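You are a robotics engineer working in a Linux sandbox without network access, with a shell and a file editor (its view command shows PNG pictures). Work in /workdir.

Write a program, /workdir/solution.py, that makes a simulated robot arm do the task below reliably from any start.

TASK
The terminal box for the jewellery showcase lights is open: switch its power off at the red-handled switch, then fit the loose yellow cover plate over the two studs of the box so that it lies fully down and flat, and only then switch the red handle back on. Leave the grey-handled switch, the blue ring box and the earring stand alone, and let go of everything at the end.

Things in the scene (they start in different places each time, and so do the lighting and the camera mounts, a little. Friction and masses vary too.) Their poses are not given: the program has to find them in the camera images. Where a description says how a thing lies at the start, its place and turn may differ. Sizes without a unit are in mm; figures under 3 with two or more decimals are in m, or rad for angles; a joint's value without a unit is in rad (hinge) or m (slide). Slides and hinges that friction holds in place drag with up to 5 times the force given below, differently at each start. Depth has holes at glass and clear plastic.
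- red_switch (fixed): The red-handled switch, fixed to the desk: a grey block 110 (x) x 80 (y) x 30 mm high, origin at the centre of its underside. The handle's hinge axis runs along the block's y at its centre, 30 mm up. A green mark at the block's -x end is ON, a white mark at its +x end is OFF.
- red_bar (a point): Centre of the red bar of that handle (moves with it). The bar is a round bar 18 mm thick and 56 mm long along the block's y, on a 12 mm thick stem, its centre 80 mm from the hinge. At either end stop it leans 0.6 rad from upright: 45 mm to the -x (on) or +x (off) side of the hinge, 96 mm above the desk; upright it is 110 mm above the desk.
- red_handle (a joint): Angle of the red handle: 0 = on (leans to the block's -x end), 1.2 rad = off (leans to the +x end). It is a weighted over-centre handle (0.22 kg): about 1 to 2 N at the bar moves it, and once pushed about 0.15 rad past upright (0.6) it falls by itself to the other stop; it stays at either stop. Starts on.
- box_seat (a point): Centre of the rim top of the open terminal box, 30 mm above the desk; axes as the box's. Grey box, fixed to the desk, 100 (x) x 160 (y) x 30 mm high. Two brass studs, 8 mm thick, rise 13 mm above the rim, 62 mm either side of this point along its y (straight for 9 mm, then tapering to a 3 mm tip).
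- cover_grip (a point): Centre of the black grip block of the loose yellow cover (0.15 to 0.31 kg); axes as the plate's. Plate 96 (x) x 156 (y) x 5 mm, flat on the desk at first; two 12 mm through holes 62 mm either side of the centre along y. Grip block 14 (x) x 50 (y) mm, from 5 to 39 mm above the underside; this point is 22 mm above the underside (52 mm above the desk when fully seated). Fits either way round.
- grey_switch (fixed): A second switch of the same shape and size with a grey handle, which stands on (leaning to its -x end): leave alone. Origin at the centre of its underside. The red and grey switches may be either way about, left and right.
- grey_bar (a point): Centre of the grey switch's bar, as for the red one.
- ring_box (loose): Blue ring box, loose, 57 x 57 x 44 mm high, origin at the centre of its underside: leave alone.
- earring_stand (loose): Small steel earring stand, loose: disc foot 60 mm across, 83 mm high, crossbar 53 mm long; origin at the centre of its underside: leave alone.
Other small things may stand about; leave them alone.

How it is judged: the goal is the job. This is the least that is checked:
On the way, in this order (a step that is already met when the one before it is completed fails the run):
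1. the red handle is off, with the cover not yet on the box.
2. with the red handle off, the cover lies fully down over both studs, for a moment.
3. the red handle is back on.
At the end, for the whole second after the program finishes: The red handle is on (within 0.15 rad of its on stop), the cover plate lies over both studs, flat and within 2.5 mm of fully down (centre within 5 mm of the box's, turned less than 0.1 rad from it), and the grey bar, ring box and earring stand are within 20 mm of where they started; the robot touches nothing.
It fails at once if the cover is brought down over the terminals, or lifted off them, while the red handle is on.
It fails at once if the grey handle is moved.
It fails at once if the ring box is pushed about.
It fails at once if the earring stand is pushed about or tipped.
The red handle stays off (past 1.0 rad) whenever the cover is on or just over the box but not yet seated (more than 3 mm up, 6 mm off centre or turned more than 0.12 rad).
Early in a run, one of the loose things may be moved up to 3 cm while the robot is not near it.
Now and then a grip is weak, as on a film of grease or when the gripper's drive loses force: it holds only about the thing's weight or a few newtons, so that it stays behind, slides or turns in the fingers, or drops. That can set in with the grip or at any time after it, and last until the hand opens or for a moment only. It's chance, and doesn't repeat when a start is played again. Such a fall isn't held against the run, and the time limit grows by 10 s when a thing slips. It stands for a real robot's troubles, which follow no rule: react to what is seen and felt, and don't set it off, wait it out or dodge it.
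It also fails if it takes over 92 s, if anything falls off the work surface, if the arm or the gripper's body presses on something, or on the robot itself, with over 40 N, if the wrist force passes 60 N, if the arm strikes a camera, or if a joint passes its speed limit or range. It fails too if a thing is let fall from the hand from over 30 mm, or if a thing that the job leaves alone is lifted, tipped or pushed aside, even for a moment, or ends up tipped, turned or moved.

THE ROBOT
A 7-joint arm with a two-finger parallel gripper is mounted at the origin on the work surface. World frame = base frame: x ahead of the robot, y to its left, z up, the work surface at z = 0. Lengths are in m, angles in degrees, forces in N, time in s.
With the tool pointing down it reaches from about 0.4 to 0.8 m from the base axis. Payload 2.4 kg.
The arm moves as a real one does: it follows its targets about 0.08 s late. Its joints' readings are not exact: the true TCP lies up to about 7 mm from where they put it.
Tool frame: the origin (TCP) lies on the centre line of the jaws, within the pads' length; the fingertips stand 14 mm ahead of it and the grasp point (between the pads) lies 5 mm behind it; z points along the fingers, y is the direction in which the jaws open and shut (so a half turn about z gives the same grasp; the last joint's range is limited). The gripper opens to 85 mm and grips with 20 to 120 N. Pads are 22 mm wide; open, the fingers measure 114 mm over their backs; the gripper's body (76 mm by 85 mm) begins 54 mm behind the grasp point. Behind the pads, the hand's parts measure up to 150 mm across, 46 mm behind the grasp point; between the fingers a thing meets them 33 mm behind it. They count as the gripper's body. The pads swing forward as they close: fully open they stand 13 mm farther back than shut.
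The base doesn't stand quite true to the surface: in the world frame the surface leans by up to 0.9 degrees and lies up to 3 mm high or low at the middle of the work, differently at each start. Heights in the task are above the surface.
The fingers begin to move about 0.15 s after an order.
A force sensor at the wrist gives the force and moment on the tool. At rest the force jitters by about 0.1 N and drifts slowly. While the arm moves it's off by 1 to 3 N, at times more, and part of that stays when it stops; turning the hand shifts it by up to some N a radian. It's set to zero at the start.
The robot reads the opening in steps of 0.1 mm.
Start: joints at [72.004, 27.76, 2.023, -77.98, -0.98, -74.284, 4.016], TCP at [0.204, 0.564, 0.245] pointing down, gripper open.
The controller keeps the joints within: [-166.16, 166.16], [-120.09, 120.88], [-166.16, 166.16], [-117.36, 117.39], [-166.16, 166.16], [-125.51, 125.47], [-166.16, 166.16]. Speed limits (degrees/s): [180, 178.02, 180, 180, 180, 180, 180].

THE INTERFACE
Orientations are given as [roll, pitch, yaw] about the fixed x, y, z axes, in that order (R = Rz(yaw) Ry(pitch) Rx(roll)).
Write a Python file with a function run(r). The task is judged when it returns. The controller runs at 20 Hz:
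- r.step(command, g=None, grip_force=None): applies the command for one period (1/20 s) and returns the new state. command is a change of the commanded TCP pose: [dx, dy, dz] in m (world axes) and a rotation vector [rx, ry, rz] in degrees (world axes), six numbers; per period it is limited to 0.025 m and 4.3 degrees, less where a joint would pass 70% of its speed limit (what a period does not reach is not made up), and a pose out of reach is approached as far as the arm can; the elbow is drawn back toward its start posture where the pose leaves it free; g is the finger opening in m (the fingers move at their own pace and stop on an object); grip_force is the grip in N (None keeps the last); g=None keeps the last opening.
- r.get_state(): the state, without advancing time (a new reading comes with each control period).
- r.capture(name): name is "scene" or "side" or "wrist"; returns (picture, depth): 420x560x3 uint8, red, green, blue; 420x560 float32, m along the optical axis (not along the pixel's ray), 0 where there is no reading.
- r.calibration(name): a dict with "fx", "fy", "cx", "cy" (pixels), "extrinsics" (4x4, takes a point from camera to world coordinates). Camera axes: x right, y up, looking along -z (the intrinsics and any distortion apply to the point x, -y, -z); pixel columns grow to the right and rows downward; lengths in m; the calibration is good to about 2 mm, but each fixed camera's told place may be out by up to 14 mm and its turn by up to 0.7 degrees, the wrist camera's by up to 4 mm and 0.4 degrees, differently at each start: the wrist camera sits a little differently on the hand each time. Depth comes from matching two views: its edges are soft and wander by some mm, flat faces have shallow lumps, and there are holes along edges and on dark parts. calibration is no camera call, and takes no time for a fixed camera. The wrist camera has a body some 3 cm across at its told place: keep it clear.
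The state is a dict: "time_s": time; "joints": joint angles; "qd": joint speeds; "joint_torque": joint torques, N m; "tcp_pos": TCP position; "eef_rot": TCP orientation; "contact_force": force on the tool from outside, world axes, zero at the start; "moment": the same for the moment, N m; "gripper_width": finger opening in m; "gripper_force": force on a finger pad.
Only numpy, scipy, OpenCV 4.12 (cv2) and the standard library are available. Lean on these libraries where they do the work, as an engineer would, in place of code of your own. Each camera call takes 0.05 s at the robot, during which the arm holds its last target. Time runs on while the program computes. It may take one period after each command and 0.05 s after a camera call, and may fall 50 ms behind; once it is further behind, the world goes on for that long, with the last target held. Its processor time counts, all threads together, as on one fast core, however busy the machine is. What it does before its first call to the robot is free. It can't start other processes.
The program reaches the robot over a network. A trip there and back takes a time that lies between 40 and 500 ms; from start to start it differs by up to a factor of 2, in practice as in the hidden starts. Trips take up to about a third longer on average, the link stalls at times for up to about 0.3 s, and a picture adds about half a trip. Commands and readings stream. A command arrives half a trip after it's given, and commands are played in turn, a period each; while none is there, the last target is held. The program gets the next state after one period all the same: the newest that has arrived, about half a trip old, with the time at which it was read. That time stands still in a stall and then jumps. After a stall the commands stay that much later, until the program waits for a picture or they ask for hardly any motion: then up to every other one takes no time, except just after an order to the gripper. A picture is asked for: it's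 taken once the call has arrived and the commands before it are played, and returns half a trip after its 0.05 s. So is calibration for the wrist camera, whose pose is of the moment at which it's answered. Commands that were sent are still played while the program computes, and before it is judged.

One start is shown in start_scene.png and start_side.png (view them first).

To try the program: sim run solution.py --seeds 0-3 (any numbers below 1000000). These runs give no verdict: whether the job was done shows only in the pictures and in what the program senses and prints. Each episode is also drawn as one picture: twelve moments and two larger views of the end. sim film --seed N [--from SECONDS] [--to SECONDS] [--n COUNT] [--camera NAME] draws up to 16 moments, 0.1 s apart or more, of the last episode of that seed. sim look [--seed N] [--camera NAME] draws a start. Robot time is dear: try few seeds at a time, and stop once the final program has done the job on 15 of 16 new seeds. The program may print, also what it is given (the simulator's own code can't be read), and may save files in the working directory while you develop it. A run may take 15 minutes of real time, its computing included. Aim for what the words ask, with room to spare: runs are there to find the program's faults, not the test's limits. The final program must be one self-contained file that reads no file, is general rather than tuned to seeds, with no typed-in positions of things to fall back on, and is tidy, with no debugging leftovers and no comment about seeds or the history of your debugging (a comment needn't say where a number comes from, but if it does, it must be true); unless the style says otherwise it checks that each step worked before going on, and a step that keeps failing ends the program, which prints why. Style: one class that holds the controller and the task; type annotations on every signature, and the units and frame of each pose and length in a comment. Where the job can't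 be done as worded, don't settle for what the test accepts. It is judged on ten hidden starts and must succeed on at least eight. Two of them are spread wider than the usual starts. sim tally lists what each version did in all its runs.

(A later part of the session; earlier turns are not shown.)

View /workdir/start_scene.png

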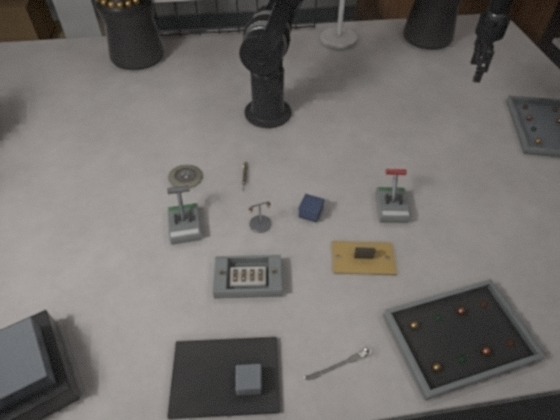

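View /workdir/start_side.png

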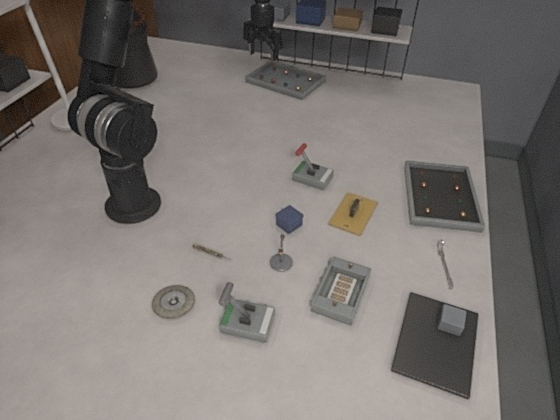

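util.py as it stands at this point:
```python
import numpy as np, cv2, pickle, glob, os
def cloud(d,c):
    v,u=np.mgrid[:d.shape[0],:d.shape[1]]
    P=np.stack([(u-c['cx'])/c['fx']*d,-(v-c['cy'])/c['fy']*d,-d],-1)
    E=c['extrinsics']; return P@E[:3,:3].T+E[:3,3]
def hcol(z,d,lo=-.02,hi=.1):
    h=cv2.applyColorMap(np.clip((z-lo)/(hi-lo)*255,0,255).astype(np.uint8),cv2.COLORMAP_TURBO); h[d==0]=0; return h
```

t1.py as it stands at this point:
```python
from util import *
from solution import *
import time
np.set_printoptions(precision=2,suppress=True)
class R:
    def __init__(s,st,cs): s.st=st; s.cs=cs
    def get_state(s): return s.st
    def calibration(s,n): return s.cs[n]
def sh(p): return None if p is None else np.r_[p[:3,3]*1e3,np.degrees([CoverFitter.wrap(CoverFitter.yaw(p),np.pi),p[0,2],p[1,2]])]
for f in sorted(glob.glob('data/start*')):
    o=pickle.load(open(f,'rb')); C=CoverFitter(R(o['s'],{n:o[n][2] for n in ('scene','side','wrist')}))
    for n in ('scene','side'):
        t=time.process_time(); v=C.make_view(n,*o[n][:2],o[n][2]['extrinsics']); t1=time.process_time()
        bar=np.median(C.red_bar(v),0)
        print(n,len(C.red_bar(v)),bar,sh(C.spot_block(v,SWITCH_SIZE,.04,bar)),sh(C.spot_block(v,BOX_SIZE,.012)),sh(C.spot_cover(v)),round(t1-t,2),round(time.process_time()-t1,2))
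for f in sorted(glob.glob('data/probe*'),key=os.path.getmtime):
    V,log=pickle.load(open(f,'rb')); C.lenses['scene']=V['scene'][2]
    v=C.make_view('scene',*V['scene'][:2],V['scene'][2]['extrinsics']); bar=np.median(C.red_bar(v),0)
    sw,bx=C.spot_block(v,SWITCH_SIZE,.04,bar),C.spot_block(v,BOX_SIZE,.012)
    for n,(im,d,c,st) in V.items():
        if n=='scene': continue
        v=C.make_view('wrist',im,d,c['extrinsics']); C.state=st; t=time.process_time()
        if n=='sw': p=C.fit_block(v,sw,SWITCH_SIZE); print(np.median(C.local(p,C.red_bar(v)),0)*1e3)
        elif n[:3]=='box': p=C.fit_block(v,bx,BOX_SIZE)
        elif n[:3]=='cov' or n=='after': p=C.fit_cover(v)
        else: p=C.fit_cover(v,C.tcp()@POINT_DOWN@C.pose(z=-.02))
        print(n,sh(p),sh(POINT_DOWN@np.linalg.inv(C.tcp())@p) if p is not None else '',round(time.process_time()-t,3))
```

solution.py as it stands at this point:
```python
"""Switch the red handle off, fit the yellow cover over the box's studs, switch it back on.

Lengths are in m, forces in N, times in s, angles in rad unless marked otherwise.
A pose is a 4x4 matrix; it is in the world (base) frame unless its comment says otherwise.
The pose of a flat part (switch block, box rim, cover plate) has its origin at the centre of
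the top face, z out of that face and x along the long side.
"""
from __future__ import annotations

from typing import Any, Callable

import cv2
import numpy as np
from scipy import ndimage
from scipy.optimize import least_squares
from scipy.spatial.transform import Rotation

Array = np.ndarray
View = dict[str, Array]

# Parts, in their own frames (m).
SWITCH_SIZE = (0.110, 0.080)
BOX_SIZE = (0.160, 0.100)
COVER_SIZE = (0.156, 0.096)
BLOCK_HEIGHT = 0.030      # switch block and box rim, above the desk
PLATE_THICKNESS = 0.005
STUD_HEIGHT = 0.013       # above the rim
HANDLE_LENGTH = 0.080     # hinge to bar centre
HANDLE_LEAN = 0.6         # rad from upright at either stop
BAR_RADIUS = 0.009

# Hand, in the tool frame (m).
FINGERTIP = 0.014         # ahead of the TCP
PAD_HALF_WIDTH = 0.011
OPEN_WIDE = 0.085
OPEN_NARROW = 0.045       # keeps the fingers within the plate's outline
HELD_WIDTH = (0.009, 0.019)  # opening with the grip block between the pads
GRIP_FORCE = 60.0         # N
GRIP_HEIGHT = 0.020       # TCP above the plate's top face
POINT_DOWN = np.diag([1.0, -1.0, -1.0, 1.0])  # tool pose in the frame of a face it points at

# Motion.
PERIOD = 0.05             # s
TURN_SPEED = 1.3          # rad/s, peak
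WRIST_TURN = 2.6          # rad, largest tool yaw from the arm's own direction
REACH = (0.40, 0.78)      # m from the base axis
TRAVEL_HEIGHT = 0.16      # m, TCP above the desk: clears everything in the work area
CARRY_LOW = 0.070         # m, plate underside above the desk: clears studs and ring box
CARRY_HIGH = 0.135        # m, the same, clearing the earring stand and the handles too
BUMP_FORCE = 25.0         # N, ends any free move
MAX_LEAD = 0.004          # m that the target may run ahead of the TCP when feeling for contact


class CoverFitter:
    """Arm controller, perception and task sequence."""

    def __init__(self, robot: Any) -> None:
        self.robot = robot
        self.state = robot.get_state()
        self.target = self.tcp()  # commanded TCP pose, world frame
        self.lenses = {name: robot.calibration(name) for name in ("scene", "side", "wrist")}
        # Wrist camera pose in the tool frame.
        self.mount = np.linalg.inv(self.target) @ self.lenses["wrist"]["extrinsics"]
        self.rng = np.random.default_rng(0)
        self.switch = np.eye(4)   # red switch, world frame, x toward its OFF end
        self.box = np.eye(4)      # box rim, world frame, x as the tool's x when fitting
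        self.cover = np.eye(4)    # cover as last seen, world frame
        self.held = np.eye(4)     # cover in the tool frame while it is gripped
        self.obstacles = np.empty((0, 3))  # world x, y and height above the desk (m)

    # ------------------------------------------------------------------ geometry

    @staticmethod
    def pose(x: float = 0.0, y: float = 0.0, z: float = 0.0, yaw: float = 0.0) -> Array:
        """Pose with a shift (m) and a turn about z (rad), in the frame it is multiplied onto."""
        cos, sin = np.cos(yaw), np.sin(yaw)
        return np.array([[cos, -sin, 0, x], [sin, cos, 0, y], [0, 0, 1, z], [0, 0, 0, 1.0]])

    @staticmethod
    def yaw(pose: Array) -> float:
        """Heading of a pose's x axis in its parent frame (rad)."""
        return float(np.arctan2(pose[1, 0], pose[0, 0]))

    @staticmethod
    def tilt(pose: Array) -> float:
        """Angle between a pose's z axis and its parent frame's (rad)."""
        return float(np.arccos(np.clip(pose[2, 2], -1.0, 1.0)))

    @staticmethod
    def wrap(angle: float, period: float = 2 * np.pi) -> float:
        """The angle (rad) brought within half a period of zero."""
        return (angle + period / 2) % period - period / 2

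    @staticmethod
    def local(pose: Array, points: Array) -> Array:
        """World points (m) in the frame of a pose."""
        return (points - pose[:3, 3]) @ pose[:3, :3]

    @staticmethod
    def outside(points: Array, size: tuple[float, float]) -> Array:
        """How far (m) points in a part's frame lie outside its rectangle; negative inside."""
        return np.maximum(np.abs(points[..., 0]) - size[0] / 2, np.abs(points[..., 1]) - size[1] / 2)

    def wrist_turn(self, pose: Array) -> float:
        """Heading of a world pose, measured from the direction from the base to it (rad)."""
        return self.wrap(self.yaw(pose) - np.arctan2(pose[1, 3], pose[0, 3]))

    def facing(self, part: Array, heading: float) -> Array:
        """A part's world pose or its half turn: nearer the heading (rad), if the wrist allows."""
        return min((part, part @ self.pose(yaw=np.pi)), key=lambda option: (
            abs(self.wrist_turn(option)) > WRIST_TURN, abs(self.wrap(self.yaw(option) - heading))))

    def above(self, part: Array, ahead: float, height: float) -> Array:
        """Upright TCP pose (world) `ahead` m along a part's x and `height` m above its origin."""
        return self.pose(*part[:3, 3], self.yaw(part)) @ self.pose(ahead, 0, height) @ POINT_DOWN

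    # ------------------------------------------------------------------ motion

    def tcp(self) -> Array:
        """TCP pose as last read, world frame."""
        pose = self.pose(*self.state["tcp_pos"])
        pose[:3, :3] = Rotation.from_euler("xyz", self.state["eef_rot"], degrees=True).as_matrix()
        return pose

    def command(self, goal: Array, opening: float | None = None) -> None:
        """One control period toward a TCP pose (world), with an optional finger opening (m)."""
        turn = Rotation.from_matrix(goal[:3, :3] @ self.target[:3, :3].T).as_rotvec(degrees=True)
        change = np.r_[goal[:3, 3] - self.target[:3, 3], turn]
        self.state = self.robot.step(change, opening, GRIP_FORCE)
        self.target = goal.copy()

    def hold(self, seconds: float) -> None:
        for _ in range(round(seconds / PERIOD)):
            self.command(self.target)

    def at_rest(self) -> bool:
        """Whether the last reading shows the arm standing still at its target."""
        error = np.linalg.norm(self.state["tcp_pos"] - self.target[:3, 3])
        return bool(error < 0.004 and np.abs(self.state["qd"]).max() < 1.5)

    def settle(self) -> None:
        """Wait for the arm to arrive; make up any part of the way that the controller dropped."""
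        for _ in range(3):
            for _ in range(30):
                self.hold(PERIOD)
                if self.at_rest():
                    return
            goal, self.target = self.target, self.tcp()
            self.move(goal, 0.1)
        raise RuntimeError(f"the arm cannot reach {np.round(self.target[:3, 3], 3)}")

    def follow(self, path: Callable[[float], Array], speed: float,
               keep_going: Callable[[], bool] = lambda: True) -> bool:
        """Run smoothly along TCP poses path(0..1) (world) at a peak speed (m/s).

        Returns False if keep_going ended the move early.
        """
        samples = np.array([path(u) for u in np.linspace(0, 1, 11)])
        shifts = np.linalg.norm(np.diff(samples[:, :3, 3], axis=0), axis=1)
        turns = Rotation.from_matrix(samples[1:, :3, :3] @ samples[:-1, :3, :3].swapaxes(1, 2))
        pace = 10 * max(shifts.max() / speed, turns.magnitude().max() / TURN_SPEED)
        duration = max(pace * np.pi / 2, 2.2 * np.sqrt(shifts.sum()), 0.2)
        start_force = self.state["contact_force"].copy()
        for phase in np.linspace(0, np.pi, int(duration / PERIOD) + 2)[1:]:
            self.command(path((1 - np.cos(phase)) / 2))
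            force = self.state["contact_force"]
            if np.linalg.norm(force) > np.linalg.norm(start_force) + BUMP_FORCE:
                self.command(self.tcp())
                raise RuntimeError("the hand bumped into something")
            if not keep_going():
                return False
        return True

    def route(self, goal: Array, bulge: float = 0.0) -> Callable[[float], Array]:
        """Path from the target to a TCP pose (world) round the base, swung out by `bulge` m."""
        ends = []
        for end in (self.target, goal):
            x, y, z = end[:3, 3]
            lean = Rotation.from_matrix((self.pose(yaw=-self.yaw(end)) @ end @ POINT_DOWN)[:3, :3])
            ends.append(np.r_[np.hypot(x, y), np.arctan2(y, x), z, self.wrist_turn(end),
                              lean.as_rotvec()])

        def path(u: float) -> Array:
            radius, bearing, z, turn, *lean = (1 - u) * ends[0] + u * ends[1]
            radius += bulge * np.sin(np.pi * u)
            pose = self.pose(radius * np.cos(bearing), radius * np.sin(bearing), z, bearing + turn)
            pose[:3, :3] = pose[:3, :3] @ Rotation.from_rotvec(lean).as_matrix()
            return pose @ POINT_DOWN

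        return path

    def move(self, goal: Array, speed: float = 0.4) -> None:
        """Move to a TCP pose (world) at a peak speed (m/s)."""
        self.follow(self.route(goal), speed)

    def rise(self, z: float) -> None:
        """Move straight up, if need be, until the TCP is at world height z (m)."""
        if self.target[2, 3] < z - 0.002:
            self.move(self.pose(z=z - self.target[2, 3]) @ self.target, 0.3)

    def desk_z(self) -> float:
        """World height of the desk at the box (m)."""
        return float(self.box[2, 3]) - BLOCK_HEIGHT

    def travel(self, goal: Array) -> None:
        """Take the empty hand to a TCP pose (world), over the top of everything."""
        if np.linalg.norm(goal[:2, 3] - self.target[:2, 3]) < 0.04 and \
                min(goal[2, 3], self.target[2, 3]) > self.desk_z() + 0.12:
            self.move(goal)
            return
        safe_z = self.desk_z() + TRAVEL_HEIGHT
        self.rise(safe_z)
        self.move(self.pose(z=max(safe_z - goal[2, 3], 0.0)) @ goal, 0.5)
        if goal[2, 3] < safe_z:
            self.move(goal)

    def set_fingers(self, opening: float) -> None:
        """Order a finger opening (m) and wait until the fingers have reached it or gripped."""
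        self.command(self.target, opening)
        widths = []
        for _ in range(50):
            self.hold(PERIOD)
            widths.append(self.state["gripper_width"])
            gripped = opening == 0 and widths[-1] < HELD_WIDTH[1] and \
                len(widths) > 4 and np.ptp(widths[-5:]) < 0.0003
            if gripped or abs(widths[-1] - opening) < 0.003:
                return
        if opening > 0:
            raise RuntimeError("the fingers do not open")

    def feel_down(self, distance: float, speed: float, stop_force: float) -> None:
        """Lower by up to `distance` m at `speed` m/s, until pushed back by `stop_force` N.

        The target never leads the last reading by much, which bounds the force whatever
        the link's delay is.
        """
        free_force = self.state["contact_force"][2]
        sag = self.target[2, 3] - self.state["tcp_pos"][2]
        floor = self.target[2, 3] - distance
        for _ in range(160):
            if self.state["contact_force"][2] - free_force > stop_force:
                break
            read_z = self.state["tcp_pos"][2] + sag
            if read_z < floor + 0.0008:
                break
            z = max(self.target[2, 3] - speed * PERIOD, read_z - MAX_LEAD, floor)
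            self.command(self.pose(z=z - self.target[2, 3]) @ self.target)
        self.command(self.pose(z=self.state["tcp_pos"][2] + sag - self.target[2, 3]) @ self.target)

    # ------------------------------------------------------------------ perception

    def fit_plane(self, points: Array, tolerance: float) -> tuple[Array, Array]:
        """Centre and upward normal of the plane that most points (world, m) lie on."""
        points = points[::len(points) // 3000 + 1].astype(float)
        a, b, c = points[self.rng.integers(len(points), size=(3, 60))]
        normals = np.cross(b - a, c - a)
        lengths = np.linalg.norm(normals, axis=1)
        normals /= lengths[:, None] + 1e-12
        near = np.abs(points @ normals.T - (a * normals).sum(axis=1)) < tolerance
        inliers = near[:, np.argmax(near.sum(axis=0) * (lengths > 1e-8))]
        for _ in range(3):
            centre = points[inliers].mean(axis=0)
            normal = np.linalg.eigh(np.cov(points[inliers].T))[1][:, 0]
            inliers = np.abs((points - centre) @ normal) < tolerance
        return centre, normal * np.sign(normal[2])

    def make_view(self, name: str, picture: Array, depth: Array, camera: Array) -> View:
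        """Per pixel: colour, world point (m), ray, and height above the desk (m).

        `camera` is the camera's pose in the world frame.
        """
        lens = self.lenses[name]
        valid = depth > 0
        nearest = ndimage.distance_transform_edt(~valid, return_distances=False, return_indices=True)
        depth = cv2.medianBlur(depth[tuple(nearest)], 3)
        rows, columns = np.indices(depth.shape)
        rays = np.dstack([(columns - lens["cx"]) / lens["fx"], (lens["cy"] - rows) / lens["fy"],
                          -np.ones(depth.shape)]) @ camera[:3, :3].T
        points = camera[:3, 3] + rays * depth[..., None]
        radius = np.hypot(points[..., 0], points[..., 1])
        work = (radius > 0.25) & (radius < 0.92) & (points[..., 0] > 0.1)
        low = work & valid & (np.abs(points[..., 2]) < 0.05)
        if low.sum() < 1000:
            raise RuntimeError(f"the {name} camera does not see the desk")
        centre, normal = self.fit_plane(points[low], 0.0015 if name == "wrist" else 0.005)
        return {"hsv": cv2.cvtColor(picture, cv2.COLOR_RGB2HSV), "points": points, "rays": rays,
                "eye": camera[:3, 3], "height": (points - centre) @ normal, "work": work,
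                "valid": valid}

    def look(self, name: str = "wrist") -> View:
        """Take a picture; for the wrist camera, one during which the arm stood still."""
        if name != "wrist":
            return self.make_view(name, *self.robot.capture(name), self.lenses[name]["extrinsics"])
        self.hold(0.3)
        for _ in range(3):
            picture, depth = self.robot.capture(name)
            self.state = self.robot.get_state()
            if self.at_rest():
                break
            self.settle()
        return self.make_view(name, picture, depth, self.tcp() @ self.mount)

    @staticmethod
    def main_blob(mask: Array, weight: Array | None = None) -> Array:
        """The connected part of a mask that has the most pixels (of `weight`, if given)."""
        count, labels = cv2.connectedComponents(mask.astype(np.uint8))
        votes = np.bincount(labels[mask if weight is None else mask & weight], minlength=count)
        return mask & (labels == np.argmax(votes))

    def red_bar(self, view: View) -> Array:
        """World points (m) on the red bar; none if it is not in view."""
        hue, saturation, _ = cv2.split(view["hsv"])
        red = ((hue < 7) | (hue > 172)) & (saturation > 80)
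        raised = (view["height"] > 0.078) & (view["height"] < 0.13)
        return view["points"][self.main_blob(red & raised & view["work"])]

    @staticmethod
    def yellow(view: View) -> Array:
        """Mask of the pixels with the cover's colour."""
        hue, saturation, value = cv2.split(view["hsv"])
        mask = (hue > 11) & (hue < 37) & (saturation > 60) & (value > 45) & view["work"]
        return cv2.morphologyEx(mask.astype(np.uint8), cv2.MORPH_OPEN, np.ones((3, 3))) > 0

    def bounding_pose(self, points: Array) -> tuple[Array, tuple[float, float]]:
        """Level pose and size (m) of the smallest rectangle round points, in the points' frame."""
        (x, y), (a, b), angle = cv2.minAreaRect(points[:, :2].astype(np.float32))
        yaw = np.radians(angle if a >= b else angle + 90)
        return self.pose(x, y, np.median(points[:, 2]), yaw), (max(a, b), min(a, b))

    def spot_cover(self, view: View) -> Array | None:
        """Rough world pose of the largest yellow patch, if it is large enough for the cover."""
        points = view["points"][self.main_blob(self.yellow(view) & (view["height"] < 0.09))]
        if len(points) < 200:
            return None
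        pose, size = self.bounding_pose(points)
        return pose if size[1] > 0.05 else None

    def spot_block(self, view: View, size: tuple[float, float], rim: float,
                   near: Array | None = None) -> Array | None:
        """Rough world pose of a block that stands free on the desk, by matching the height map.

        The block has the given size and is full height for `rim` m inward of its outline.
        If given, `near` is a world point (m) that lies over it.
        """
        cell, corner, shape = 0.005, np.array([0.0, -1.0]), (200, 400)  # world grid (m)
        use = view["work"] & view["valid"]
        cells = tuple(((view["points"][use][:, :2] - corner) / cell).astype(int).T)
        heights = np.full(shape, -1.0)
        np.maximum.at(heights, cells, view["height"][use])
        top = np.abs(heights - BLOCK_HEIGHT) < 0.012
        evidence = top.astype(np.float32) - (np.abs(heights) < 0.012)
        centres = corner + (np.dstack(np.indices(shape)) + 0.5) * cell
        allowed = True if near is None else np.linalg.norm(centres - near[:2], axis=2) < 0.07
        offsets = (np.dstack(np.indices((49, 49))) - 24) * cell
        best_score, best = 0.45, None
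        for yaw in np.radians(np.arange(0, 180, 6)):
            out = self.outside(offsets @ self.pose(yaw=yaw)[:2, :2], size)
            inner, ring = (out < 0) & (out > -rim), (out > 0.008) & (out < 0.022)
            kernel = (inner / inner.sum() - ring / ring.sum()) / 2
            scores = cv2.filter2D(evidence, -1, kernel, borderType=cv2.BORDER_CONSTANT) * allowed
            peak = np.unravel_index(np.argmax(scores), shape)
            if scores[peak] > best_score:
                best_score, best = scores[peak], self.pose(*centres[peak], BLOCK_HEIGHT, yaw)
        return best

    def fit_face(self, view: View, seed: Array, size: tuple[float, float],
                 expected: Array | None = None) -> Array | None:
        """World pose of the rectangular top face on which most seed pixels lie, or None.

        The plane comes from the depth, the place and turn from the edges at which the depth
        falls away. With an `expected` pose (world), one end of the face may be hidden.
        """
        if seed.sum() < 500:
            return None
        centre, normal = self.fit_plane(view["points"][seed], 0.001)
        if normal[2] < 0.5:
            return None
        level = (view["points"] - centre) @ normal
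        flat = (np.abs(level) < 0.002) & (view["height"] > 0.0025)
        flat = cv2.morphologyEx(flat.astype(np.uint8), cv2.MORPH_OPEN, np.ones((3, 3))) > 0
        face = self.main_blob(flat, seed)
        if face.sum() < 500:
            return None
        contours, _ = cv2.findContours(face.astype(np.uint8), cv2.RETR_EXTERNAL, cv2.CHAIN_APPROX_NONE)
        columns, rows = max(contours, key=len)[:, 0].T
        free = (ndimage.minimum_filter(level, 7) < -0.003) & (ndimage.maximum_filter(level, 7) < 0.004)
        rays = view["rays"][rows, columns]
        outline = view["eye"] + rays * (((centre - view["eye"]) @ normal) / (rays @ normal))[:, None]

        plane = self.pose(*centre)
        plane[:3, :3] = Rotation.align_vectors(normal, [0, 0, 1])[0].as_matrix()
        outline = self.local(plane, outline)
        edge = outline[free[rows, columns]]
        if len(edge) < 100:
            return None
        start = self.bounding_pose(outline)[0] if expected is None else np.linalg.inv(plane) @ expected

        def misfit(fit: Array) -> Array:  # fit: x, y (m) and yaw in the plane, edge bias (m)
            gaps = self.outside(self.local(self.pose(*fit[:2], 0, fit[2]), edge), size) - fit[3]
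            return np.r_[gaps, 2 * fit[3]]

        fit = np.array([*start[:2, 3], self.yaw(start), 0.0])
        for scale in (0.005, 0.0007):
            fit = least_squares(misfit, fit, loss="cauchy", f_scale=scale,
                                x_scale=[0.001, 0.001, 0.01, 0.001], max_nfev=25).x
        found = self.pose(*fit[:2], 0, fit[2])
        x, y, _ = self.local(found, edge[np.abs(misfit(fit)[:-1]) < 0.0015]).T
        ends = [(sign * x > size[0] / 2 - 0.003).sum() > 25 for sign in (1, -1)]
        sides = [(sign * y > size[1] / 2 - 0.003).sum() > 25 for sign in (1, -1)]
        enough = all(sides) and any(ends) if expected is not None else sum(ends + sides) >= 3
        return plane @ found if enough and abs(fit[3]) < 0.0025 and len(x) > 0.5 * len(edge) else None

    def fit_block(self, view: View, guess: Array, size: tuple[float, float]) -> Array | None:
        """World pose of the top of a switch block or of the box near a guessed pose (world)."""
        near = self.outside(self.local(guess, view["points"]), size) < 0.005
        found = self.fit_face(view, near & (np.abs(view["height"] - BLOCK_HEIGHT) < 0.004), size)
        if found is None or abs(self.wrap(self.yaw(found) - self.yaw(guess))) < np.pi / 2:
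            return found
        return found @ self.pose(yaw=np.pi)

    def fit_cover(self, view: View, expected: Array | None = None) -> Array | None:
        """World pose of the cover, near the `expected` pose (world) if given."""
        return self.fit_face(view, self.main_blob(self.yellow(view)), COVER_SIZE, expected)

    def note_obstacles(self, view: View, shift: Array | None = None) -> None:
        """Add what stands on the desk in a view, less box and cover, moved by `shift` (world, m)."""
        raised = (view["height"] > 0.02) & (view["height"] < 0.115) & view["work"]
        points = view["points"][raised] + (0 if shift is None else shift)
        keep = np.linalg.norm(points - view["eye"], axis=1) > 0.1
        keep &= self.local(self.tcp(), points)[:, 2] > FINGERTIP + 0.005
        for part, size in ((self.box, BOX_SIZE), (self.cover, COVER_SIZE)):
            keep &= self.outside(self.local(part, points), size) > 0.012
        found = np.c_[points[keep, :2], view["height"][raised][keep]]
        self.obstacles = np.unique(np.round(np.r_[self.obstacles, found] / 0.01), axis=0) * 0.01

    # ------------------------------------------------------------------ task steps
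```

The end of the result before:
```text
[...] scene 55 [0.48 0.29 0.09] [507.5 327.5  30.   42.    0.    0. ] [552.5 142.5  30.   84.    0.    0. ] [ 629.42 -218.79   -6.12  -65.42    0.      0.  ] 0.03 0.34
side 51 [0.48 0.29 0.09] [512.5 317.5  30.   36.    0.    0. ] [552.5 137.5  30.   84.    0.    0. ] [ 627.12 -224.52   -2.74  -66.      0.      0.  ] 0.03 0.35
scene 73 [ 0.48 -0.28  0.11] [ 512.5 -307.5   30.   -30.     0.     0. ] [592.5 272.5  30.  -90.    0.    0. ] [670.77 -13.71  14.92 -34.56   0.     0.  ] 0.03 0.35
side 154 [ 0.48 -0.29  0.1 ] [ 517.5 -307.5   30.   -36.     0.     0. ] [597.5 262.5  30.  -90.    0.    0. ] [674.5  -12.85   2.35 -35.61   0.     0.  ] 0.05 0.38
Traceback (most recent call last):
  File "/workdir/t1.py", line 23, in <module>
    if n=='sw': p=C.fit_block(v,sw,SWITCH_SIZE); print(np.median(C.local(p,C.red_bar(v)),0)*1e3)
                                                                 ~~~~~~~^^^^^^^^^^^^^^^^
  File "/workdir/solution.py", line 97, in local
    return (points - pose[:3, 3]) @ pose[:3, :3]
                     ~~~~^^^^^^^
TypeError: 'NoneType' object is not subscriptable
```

```bash
cd /workdir; sed -i 's/; print(np.median(C.local(p,C.red_bar(v)),0)\*1e3)/; p is None or print(np.median(C.local(p,C.red_bar(v)),0)*1e3)/; s/^from solution import \*/exec(open("solution.py").read().replace("        enough = all","        print(\\"     bias\\",round(fit[3]*1e3,2),len(x),len(edge),ends,sides,np.std(misfit(fit)[:-1]).round(5))\\n        enough = all"))/' t1.py; python3 t1.py | tail -n +13 | sed 's/np.True_/T/g;s/np.False_/F/g'
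```

```text
     bias -2.81 397 397 [T, T] [T, T] 0.00049
sw None  0.067
     bias -1.83 620 620 [T, T] [T, T] 0.00053
box_hi [ 541.44 -128.22   30.03   88.26   -0.88   -0.77] [  12.52    1.93 -170.44    0.69    0.82   -0.87] 0.065
     bias -1.27 783 790 [T, T] [T, T] 0.00049
box_mid [ 541.79 -128.5    30.29   88.03   -0.92   -0.78] [  11.94    1.28 -101.21    0.51    0.88   -0.75] 0.066
     bias -1.2 938 942 [T, T] [T, T] 0.00039
box_lo [ 541.25 -129.13   29.99   88.07   -0.87   -0.78] [ 12.58   1.66 -60.44   0.56   0.88  -0.82] 0.061
     bias -0.68 611 611 [T, T] [T, T] 0.00053
cov_hi [631.09  86.45   7.78 -89.17  -0.78  -0.75] [  18.79   18.28 -172.39    0.08    0.81   -0.8 ] 0.06
     bias -0.6 777 777 [T, T] [T, T] 0.00046
cov_mid [631.17  86.01   7.54 -89.21  -0.76  -0.73] [  19.24   18.82 -103.18    0.04    0.77   -0.77] 0.062
     bias -0.4 672 672 [T, F] [T, T] 0.00026
pre [630.66  84.92   7.   -89.15  -0.68  -0.72] [  0.85   0.51 -19.89  -0.99   0.76  -0.77] 0.062
     bias -0.41 733 733 [T, F] [T, T] 0.0003
grip [631.29  84.85   6.89 -88.45  -0.66  -0.73] [  0.94   0.6  -20.92  -0.29   0.76  -0.64] 0.062
     bias -1.09 723 723 [T, F] [T, T] 0.00028
lift [631.13  84.86 106.83 -88.45  -0.42  -0.72] [  0.98   0.53 -20.95  -0.28   0.75  -0.42] 0.062
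     bias -0.55 730 730 [T, F] [T, T] 0.00028
low [630.81  84.84   9.32 -88.5   -0.38  -0.7 ] [  0.94   0.52 -20.93  -0.32   0.74  -0.44] 0.057
     bias -0.58 643 643 [T, T] [T, T] 0.00041
after [631.68  85.42   6.81 -88.34  -0.64  -0.72] [  0.22   1.69 -99.91  -0.17   0.77  -0.73] 0.06
     bias -2.94 395 395 [T, T] [T, T] 0.00051
sw None  0.061
     bias -1.6 618 620 [T, T] [T, T] 0.00053
box_hi [550.54 146.84  29.43  84.66   1.    -0.3 ] [  12.95   -1.53 -171.3     1.26    0.22    1.  ] 0.065
     bias -1.25 789 789 [T, T] [T, T] 0.0004
box_mid [551.36 146.5   29.96  84.61   0.9   -0.37] [  13.37   -2.01 -101.77    1.24    0.26    1.06] 0.065
     bias -0.97 880 880 [T, T] [T, T] 0.00036
box_lo [550.89 145.87  29.68  84.63   0.92  -0.36] [ 13.69  -1.61 -61.01   1.27   0.31   0.97] 0.065
     bias -0.8 608 616 [T, T] [T, T] 0.00055
cov_hi [ 651.88 -217.37    4.02  -65.25    0.82   -0.47] [  27.62   18.96 -175.99    0.97    0.79    0.53] 0.066
     bias -0.56 780 780 [T, T] [T, T] 0.00041
cov_mid [ 652.01 -218.18    3.7   -65.45    0.8    -0.51] [  27.61   19.52 -107.33    0.88    0.85    0.52] 0.061
     bias -0.28 717 717 [T, F] [T, T] 0.00032
pre [ 651.09 -218.96    3.05  -65.52    0.87   -0.59] [  0.64  -1.51 -20.44   0.11   0.92   0.51] 0.063
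     bias -0.29 733 733 [T, F] [T, T] 0.00027
grip [ 655.46 -217.24    3.27  -65.64    0.73   -0.66] [  0.52   2.96 -21.3   -0.01   1.     0.4 ] 0.061
     bias -0.96 728 728 [T, F] [T, T] 0.00029
lift [ 655.66 -217.01  103.13  -65.63    0.51   -0.76] [  0.58   3.1  -21.34  -0.01   0.97   0.18] 0.061
     bias -0.48 732 732 [T, F] [T, T] 0.00027
low [ 655.27 -217.29    5.7   -65.7     0.55   -0.76] [  0.48   3.15 -21.32  -0.05   0.99   0.16] 0.061
     bias -0.48 690 693 [T, T] [T, T] 0.00045
after [ 655.86 -216.83    2.89  -65.57    0.9    -0.57] [   0.65    3.85 -100.6     0.07    0.91    0.54] 0.06
     bias -2.69 397 397 [T, T] [T, T] 0.00051
sw None  0.06
     bias -1.33 634 636 [T, T] [T, T] 0.00047
box_hi [573.34 171.63  29.46  88.05   0.36  -0.87] [  24.95    7.07 -171.31    0.38    0.92    0.35] 0.06
     bias -0.99 809 814 [T, T] [T, T] 0.00044
box_mid [574.95 172.13  30.37  88.04   0.31  -0.94] [  24.87    7.28 -101.42    0.37    0.92    0.47] 0.067
     bias -0.7 971 976 [T, T] [T, T] 0.0004
box_lo [574.44 171.6   30.21  88.01   0.32  -0.91] [ 25.16   7.64 -60.51   0.34   0.94   0.37] 0.068
     bias -0.35 591 620 [T, T] [T, T] 0.00062
cov_hi [ 641.53 -191.64    1.46  -18.28    0.07   -0.83] [  33.55    9.9  -179.19   -0.2     0.39   -0.79] 0.061
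     bias -0.25 791 791 [T, T] [T, T] 0.00042
cov_mid [ 642.13 -192.      2.09  -18.52    0.02   -0.81] [  34.21   10.21 -108.76   -0.34    0.32   -0.78] 0.064
     bias -0.08 685 685 [T, F] [T, T] 0.00026
pre [ 641.56 -192.18    1.43  -18.46    0.16   -0.84] [ -0.12   0.09 -20.79  -0.01   0.42  -0.82] 0.06
     bias -0.11 739 739 [T, F] [T, T] 0.00027
grip [ 642.55 -192.08    2.01  -18.78    0.42   -0.09] [  0.09   0.17 -21.25  -0.3    0.54   0.04] 0.061
     bias -0.8 733 733 [T, F] [T, T] 0.00029
lift [ 642.45 -192.12  101.75  -18.61    0.49   -0.04] [  0.27  -0.02 -21.22  -0.13   0.56   0.11] 0.056
     bias -0.25 738 738 [T, F] [T, T] 0.00026
low [ 642.05 -192.06    4.16  -18.67    0.54   -0.04] [  0.11   0.03 -21.24  -0.19   0.56   0.11] 0.06
     bias -0.21 675 675 [T, T] [T, T] 0.00039
after [ 642.21 -192.62    0.75  -18.24    0.17   -0.9 ] [   0.49   -0.52 -101.22    0.25    0.44   -0.82] 0.061
```

```bash
cd /workdir; python3 - <<'E'
from util import *
from scipy.optimize import least_squares
L=sum([pickle.load(open(f,'rb'))[1] for f in glob.glob('data/probe*')],[])
P=np.array([s['tcp_pos'] for s in L]);q=np.array([s['joints'] for s in L]);r=np.hypot(P[:,0],P[:,1])
print(q.min(0),q.max(0),r.min(),r.max())
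f=least_squares(lambda k:r**2+(P[:,2]+k[0])**2-k[1]-k[2]*np.cos(np.radians(q[:,3])),[0,.3,.3]);k=f.x;print(k,abs(f.fun).max())
for z in (.025,.1,.16): print(z,[np.sqrt(k[1]+k[2]*np.cos(np.radians(a))-(z+k[0])**2) for a in (117,15)])
E
python3 - <<'E'
s=open('/workdir/solution.py').read()
s=s.replace("abs(fit[3]) < 0.0025","abs(fit[3]) < 0.0045")
s=s.replace("kernel = (inner / inner.sum() - ring / ring.sum()) / 2","kernel = (inner / inner.sum() - ring / ring.sum()).astype(np.float32) / 2")
i=s.index("    def note_obstacles")
s=s[:i]+'''    def note_obstacles(self, view: View, margin: float) -> None:
        """Remember what stands on the desk more than `margin` m from the box and the cover."""
        arm = ndimage.maximum_filter(view["height"], 11) > 0.118
        raised = (view["height"] > 0.018) & view["work"] & ~arm
        found = np.c_[view["points"][raised][:, :2], view["height"][raised]]
        for part, size in ((self.box, BOX_SIZE), (self.cover, COVER_SIZE)):
            level = self.pose(*part[:3, 3], self.yaw(part))
            found = found[self.outside(self.local(level, found), size) > margin]
        self.obstacles = np.unique(np.round(np.r_[self.obstacles, found], 2), axis=0)

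    # ------------------------------------------------------------------ finding things

    def report(self, text: str) -> None:
        print(f"[{self.state['time_s']:5.1f} s] {text}")

    def survey(self) -> None:
        """Get rough poses of the red switch, the box and the cover from the fixed cameras."""
        switch = box = cover = None
        for name in ("scene", "side"):
            view = self.look(name)
            bar_points = self.red_bar(view)
            if switch is None and len(bar_points) > 10:
                bar = np.median(bar_points, axis=0)
                switch = self.spot_block(view, SWITCH_SIZE, 0.04, bar)
                if switch is not None and self.local(switch, bar)[0] > 0:  # the handle starts on
                    switch = switch @ self.pose(yaw=np.pi)
            box = self.spot_block(view, BOX_SIZE, 0.012) if box is None else box
            cover = self.spot_cover(view) if cover is None else cover
            if switch is not None and box is not None and cover is not None:
                self.switch = switch
                self.cover = self.facing(cover, np.arctan2(cover[1, 3], cover[0, 3]))
                self.box = self.facing(box, self.yaw(self.cover))
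                self.note_obstacles(view, 0.025)
                return
        parts = {"red switch": switch, "terminal box": box, "cover": cover}
        raise RuntimeError("cannot find the " + ", ".join(k for k in parts if parts[k] is None))

    def switch_frame(self) -> Array:
        """The red switch's world pose or its half turn, whichever suits the wrist."""
        return self.facing(self.switch, np.arctan2(self.switch[1, 3], self.switch[0, 3]))

    def read_handle(self) -> float:
        """Look at the red switch, refine its pose and return the handle's lean (rad, + is off)."""
        for attempt in range(3):
            self.travel(self.above(self.switch_frame(), -0.04, 0.15 + 0.03 * attempt))
            view = self.look()
            found, bar_points = self.fit_block(view, self.switch, SWITCH_SIZE), self.red_bar(view)
            if found is not None:
                self.switch = found
                if len(bar_points) > 200:
                    self.note_obstacles(view, 0.035)
                    x, _, z = np.median(self.local(found, bar_points), axis=0)
                    return float(np.arctan2(x, z - 0.8 * BAR_RADIUS))  # the top of the bar is seen
        raise RuntimeError("the wrist camera cannot make out the red switch")

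    def view_pose(self, part: Array, extra: float = 0.0) -> Array:
        """TCP pose (world) for viewing the box or the cover, `extra` m higher than usual."""
        return self.above(part, -0.015, self.desk_z() + VIEW_HEIGHT + extra - part[2, 3])

    def measure_box(self) -> None:
        """Measure the box with the hand turned as it will be for fitting.

        The errors of the joints and of the camera mount are then the same for the box as for
        the cover in the hand, and cancel.
        """
        for attempt in range(4):
            guess = self.box
            self.travel(self.view_pose(guess, 0.06 * (attempt % 2)))
            view = self.look()
            found = self.fit_block(view, guess, BOX_SIZE)
            if found is None:
                continue
            self.box = found
            self.note_obstacles(view, 0.035)
            if attempt % 2 == 0 and np.linalg.norm(found[:2, 3] - guess[:2, 3]) < 0.035:
                return
        raise RuntimeError("the wrist camera cannot make out the terminal box")

    def find_cover(self) -> None:
        """Measure the loose cover, starting where it was last seen and widening the search."""
        for attempt in range(4):
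            guess = self.facing(self.cover, self.yaw(self.box))
            self.travel(self.view_pose(guess, 0.06 * (attempt % 2)))
            view = self.look()
            found = self.fit_cover(view)
            if found is not None:
                self.cover = self.facing(found, self.yaw(self.box))
                self.note_obstacles(view, 0.012)
                return
            rough = self.spot_cover(view)
            for name in ("scene", "side"):
                rough = self.spot_cover(self.look(name)) if rough is None else rough
            self.cover = self.cover if rough is None else rough
        raise RuntimeError("cannot make out the cover")

    def cover_seated(self) -> bool:
        """Whether the cover, as last seen, lies fully down over both studs."""
        on_box = np.linalg.inv(self.box) @ self.cover
        return bool(np.linalg.norm(on_box[:2, 3]) < 0.0045 and self.tilt(on_box) < 0.025
                    and abs(on_box[2, 3] - PLATE_THICKNESS) < 0.002
                    and abs(self.wrap(self.yaw(on_box), np.pi)) < 0.06)

    # ------------------------------------------------------------------ the switch

    def push_handle(self, direction: int) -> None:
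        """Push the bar over with shut fingers, toward off (+1) or on (-1)."""
        frame = self.switch_frame()
        way = direction * np.sign(frame[:3, 0] @ self.switch[:3, 0])

        def behind_bar(lean: float, gap: float = 0.0) -> Array:
            # TCP pose (world) with the pads `gap` m behind the bar, the tips just below its axis.
            ahead = HANDLE_LENGTH * np.sin(lean) - BAR_RADIUS - PAD_HALF_WIDTH - gap
            height = HANDLE_LENGTH * np.cos(lean) - 0.008 + FINGERTIP
            return frame @ self.pose(way * ahead, 0, height) @ POINT_DOWN

        self.travel(behind_bar(-HANDLE_LEAN, 0.012))
        self.move(behind_bar(-HANDLE_LEAN), 0.1)
        self.follow(lambda u: behind_bar(-HANDLE_LEAN + u * (HANDLE_LEAN + 0.35)), 0.1)

    def set_switch(self, direction: int) -> None:
        """Bring the red handle to off (+1) or on (-1) and see that it is there."""
        name = "off" if direction > 0 else "on"
        self.command(self.target, 0.0)
        for _ in range(3):
            self.push_handle(direction)
            lean = self.read_handle()
            if direction * lean > HANDLE_LEAN - 0.12:
                self.report(f"the red handle is {name} (lean {lean:+.2f} rad)")
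                return
        raise RuntimeError(f"the red handle does not go {name}")

    # ------------------------------------------------------------------ the cover

    def gripping(self) -> bool:
        return bool(HELD_WIDTH[0] < self.state["gripper_width"] < HELD_WIDTH[1])

    def measure_held(self) -> bool:
        """Measure the cover's pose in the hand; False if the camera does not find it there."""
        view = self.look()
        found = self.fit_cover(view, self.tcp() @ self.held)
        if found is None or not self.gripping():
            return False
        self.cover, self.held = found, np.linalg.inv(self.tcp()) @ found
        return True

    def let_go(self) -> None:
        """Open the hand, which must not be holding the cover up, and draw it off upward."""
        self.set_fingers(OPEN_NARROW)
        self.move(self.target @ self.pose(z=-0.04), 0.2)
        self.command(self.target, OPEN_WIDE)
        self.rise(self.desk_z() + VIEW_HEIGHT)

    def pick_cover(self) -> bool:
        """Grip the cover and lift it a little; if it does not come along, put it back."""
        grip = self.cover @ self.pose(z=GRIP_HEIGHT) @ POINT_DOWN
        self.command(self.target, OPEN_NARROW)
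        self.move(self.pose(z=self.target[2, 3] - grip[2, 3] - 0.04) @ grip @ self.pose(z=-0.04))
        self.move(grip @ self.pose(z=-0.04), 0.2)
        self.move(grip, 0.1)
        self.set_fingers(0.0)
        self.held = POINT_DOWN @ self.pose(z=-GRIP_HEIGHT)
        if self.gripping():
            self.move(self.pose(z=0.016) @ grip, 0.1)
            if self.measure_held() and self.held[2, 3] < GRIP_HEIGHT + 0.005 and \\
                    self.tilt(POINT_DOWN @ self.held) < 0.1 and \\
                    self.state["gripper_force"] > GRIP_FORCE / 2:
                return True
            self.feel_down(0.016, 0.03, 3.0)
        self.report("the grip did not hold")
        self.let_go()
        return False

    def tcp_for(self, height: float) -> Array:
        """TCP pose (world) that puts the held cover's underside `height` m straight over the rim."""
        return self.box @ self.pose(z=height + PLATE_THICKNESS) @ np.linalg.inv(self.held)

    def plan_carry(self) -> tuple[float, float]:
        """Bulge (m) of the path that passes over the least, and the height (m) it needs."""
        options = []
        for bulge in np.arange(-0.09, 0.16, 0.03):
            path = self.route(self.tcp_for(0.0), bulge)
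            poses = [path(u) for u in np.linspace(0, 1, 17)]
            radii = np.array([np.hypot(*pose[:2, 3]) for pose in poses])
            if radii.min() < min(REACH[0], radii[0], radii[-1]) - 0.005 or \\
                    radii.max() > max(REACH[1], radii[0], radii[-1]) + 0.005:
                continue
            plates = [self.pose(*(pose @ self.held)[:3, 3], self.yaw(pose)) for pose in poses]
            gaps = np.array([self.outside(self.local(plate, self.obstacles), COVER_SIZE)
                             for plate in plates])
            tall = self.obstacles[:, 2] > 0.055
            crowding = sum(np.maximum(0.05 - gaps[:, which].min(axis=1, initial=1.0), 0).mean()
                           for which in (self.obstacles[:, 2] > 0.035, self.obstacles[:, 2] > 0))
            blocked = gaps[:, tall].min(initial=1.0) < 0.025
            options.append((crowding + 0.02 * blocked + 0.05 * abs(bulge), bulge,
                            CARRY_HIGH if blocked else CARRY_LOW))
        return min(options)[1:]

    def carry_cover(self) -> bool:
        """Carry the cover to above the box; False if it is lost on the way."""
        bulge, height = self.plan_carry()
        slope = COVER_SIZE[0] / 2 * np.sin(self.tilt(self.cover))
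        lift = self.desk_z() + height + PLATE_THICKNESS + slope - self.cover[2, 3]
        for goal, swing in ((self.pose(z=max(lift, 0.0)) @ self.target, 0.0),
                            (self.tcp_for(height - BLOCK_HEIGHT), bulge),
                            (self.tcp_for(CARRY_LOW - BLOCK_HEIGHT), 0.0)):
            if not self.follow(self.route(goal, swing), 0.3, self.gripping):
                return False
        return True

    def seat_cover(self) -> bool:
        """Lower the held cover over the studs until it rests; False if it is lost before that."""
        clear = STUD_HEIGHT + 0.005
        nudge = np.zeros(2)  # world x, y (m): the way the studs pushed the cover last time
        for attempt in range(3):
            if attempt:
                self.move(self.tcp_for(CARRY_LOW - BLOCK_HEIGHT), 0.1)
            if not self.measure_held() and not self.gripping():
                return False
            aim = self.pose(*nudge) @ self.tcp_for(clear)
            self.move(aim, 0.1)
            self.settle()
            self.command(self.pose(*(aim[:2, 3] - self.state["tcp_pos"][:2])) @ self.target)
            free_force = self.state["contact_force"][:2].copy()
            self.feel_down(clear + 0.003, 0.025, 8.0)
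            height = self.state["tcp_pos"][2] - self.tcp_for(0.0)[2, 3]
            if height < 0.003:
                break
            self.report(f"the cover stopped {height * 1000:.0f} mm above the rim")
            push = self.state["contact_force"][:2] - free_force
            nudge += 0.002 * push / max(np.linalg.norm(push), 2.0)
        return True

    def fit_cover_to_box(self) -> None:
        """Bring the cover onto the box, again if it slips, until it is seen to be seated."""
        self.find_cover()
        self.note_obstacles(self.look("scene"), 0.035)
        for _ in range(5):
            if self.pick_cover():
                if self.carry_cover() and self.seat_cover():
                    self.cover = self.box
                else:
                    self.report("the cover slipped out of the fingers")
                    self.cover = self.tcp() @ self.held
                self.let_go()
            self.find_cover()
            if self.cover_seated():
                self.report("the cover is seated")
                return
        raise RuntimeError("the cover does not seat; the power is left off")

    def run(self) -> None:
        try:
            self.survey()
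            self.command(self.target, 0.0)
            if self.read_handle() > 0:
                raise RuntimeError("the red handle is not where its on position should be")
            self.set_switch(+1)
            self.command(self.target, OPEN_WIDE)
            self.measure_box()
            self.fit_cover_to_box()
            self.set_switch(-1)
            self.set_fingers(OPEN_WIDE)
            self.report("done")
        except RuntimeError as error:
            self.report(f"stopped: {error}")


def run(r: Any) -> None:
    CoverFitter(r).run()
'''
s=s.replace("CARRY_LOW = 0.070 ","VIEW_HEIGHT = 0.13        # m, TCP above the desk when viewing the box or the cover\nCARRY_LOW = 0.075 ")
open('/workdir/solution.py','w').write(s)
E
cat > mk.sh <<'E'
#!/bin/bash
# dev build: the solution plus a recorder
cat solution.py rec.py ${1:-/dev/null} > dev.py
E
cat > rec.py <<'E'

import pickle, time
Base=CoverFitter
def _f(p): return np.round(np.r_[p[:3,3]*1e3,np.degrees([Base.wrap(Base.yaw(p),np.pi),p[0,2],p[1,2]])],1).tolist()
class Dev(Base):
    def __init__(s,r):
        s.log=[]; s.pics=[]; super().__init__(r)
    def command(s,g,o=None):
        super().command(g,o); s.log.append((s.state,g))
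    def make_view(s,name,p,d,c):
        s.pics.append((name,p,d,c,s.state)); return super().make_view(name,p,d,c)
    def fit_face(s,*a):
        r=super().fit_face(*a)
        if r is None: s.report('FIT FAILED pic %d'%(len(s.pics)-1))
        return r
    def measure_held(s):
        r=super().measure_held(); s.report(f'held {r} {_f(POINT_DOWN@s.held)} gf {s.state["gripper_force"]:.0f}'); return r
    def plan_carry(s):
        r=super().plan_carry(); s.report(f'plan {np.round(r,3)} cover {_f(s.cover)[:4]} box {_f(s.box)[:4]} sw {_f(s.switch)[:4]}'); return r
    def feel_down(s,*a):
        n=len(s.log); F0=s.state['contact_force']; super().feel_down(*a); s.report(f'feel: h {(s.state["tcp_pos"][2]-s.tcp_for(0)[2,3])*1e3:.1f} dF {np.round(s.state["contact_force"]-F0,1)} n {len(s.log)-n}')
    def cover_seated(s):
        s.report(f'on box {_f(np.linalg.inv(s.box)@s.cover)}'); return super().cover_seated()
def run(r):
    d=Dev(r)
    try: d.run()
    finally:
        n='data/run_%d.pkl'%(time.time_ns()%10**9); print(n); pickle.dump((d.pics,d.log,d.lenses,d.obstacles),open(n,'wb'))
E
chmod +x mk.sh; ./mk.sh; sim run dev.py --seeds 1-3
```

```text
[ -18.20467949    0.91258031  -43.46209144 -116.28372447   -4.17959172
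  -74.28436089  -34.47077585] [ 72.00543537  50.86259268   5.3842888  -68.48000576  17.10319832
 -51.91907604 110.15666655] 0.3303728192132269 0.6895343249212853
[0.07124168 0.35960124 0.40904156] 0.02489573960752431
0.025 [np.float64(0.4057558398065656), np.float64(0.8633901704757145)]
0.1 [np.float64(0.3802322313087272), np.float64(0.8516932162832844)]
0.16 [np.float64(0.3470267255949015), np.float64(0.8373961626458956)]
seed 1: ran (5.69 s, 0.31 s of it while the program computed)
  peaks (forces smoothed over 0.04 s; joint_speed as a share of its limit): {'wrist_N': 27.82, 'joint_speed': 0.19}
  printed:
    [  4.3 s] stopped: the hand bumped into something
    data/run_460751371.pkl
seed 2: ran (34.88 s, 0.53 s of it while the program computed)
  peaks (forces smoothed over 0.04 s; joint_speed as a share of its limit): {'wrist_N': 17.69, 'joint_speed': 0.61}
  printed:
    [  9.0 s] the red handle is off (lean +0.59 rad)
    [ 18.1 s] held True [0.3, 0.0, -20.2, -0.1, 0.1, 0.1] gf 62
    [ 18.1 s] plan [0.    0.075] cover [643.0, -192.1, 19.0, -18.5] box [574.1, 171.4, 29.9, 87.9] sw [422.1, -309.3, 24.5, -14.1]
    [ 21.6 s] held True [0.5, -0.0, -20.1, -0.1, 0.0, 0.1] gf 62
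    [ 24.5 s] feel: h 0.2 dF [-4.3 -0.1 17.9] n 22
    [ 26.7 s] on box [0.4, -0.1, 4.9, 0.1, 0.0, 0.0]
    [ 26.7 s] the cover is seated
    [ 32.6 s] the red handle is on (lean -0.57 rad)
    [ 33.5 s] done
    data/run_330949721.pkl
seed 3: ran (29.43 s, 0.58 s of it while the program computed)
  peaks (forces smoothed over 0.04 s; joint_speed as a share of its limit): {'wrist_N': 23.8, 'joint_speed': 0.53}
  printed:
    [  6.0 s] the red handle is off (lean +0.58 rad)
    [ 14.4 s] held True [-0.4, 0.5, -20.9, 0.0, 0.0, -0.1] gf 62
    [ 14.4 s] plan [0.03  0.075] cover [630.0, 82.5, 24.3, -89.0] box [539.9, -132.6, 30.4, 87.9] sw [459.3, 392.9, 31.0, 32.2]
    [ 17.2 s] held True [-0.4, 0.5, -20.9, 0.0, 0.0, -0.1] gf 62
    [ 19.1 s] feel: h -0.6 dF [-3.7  3.8 22.8] n 26
    [ 21.2 s] on box [-0.7, -0.1, 4.8, 0.0, 0.0, -0.0]
    [ 21.2 s] the cover is seated
    [ 27.2 s] the red handle is on (lean -0.58 rad)
    [ 28.1 s] done
    data/run_597607646.pkl
seed 1 drawn, picture: /workdir/pics/film_12_1.png
seed 2 drawn, picture: /workdir/pics/film_12_2.png
seed 3 drawn, picture: /workdir/pics/film_12_3.png
3 run
```

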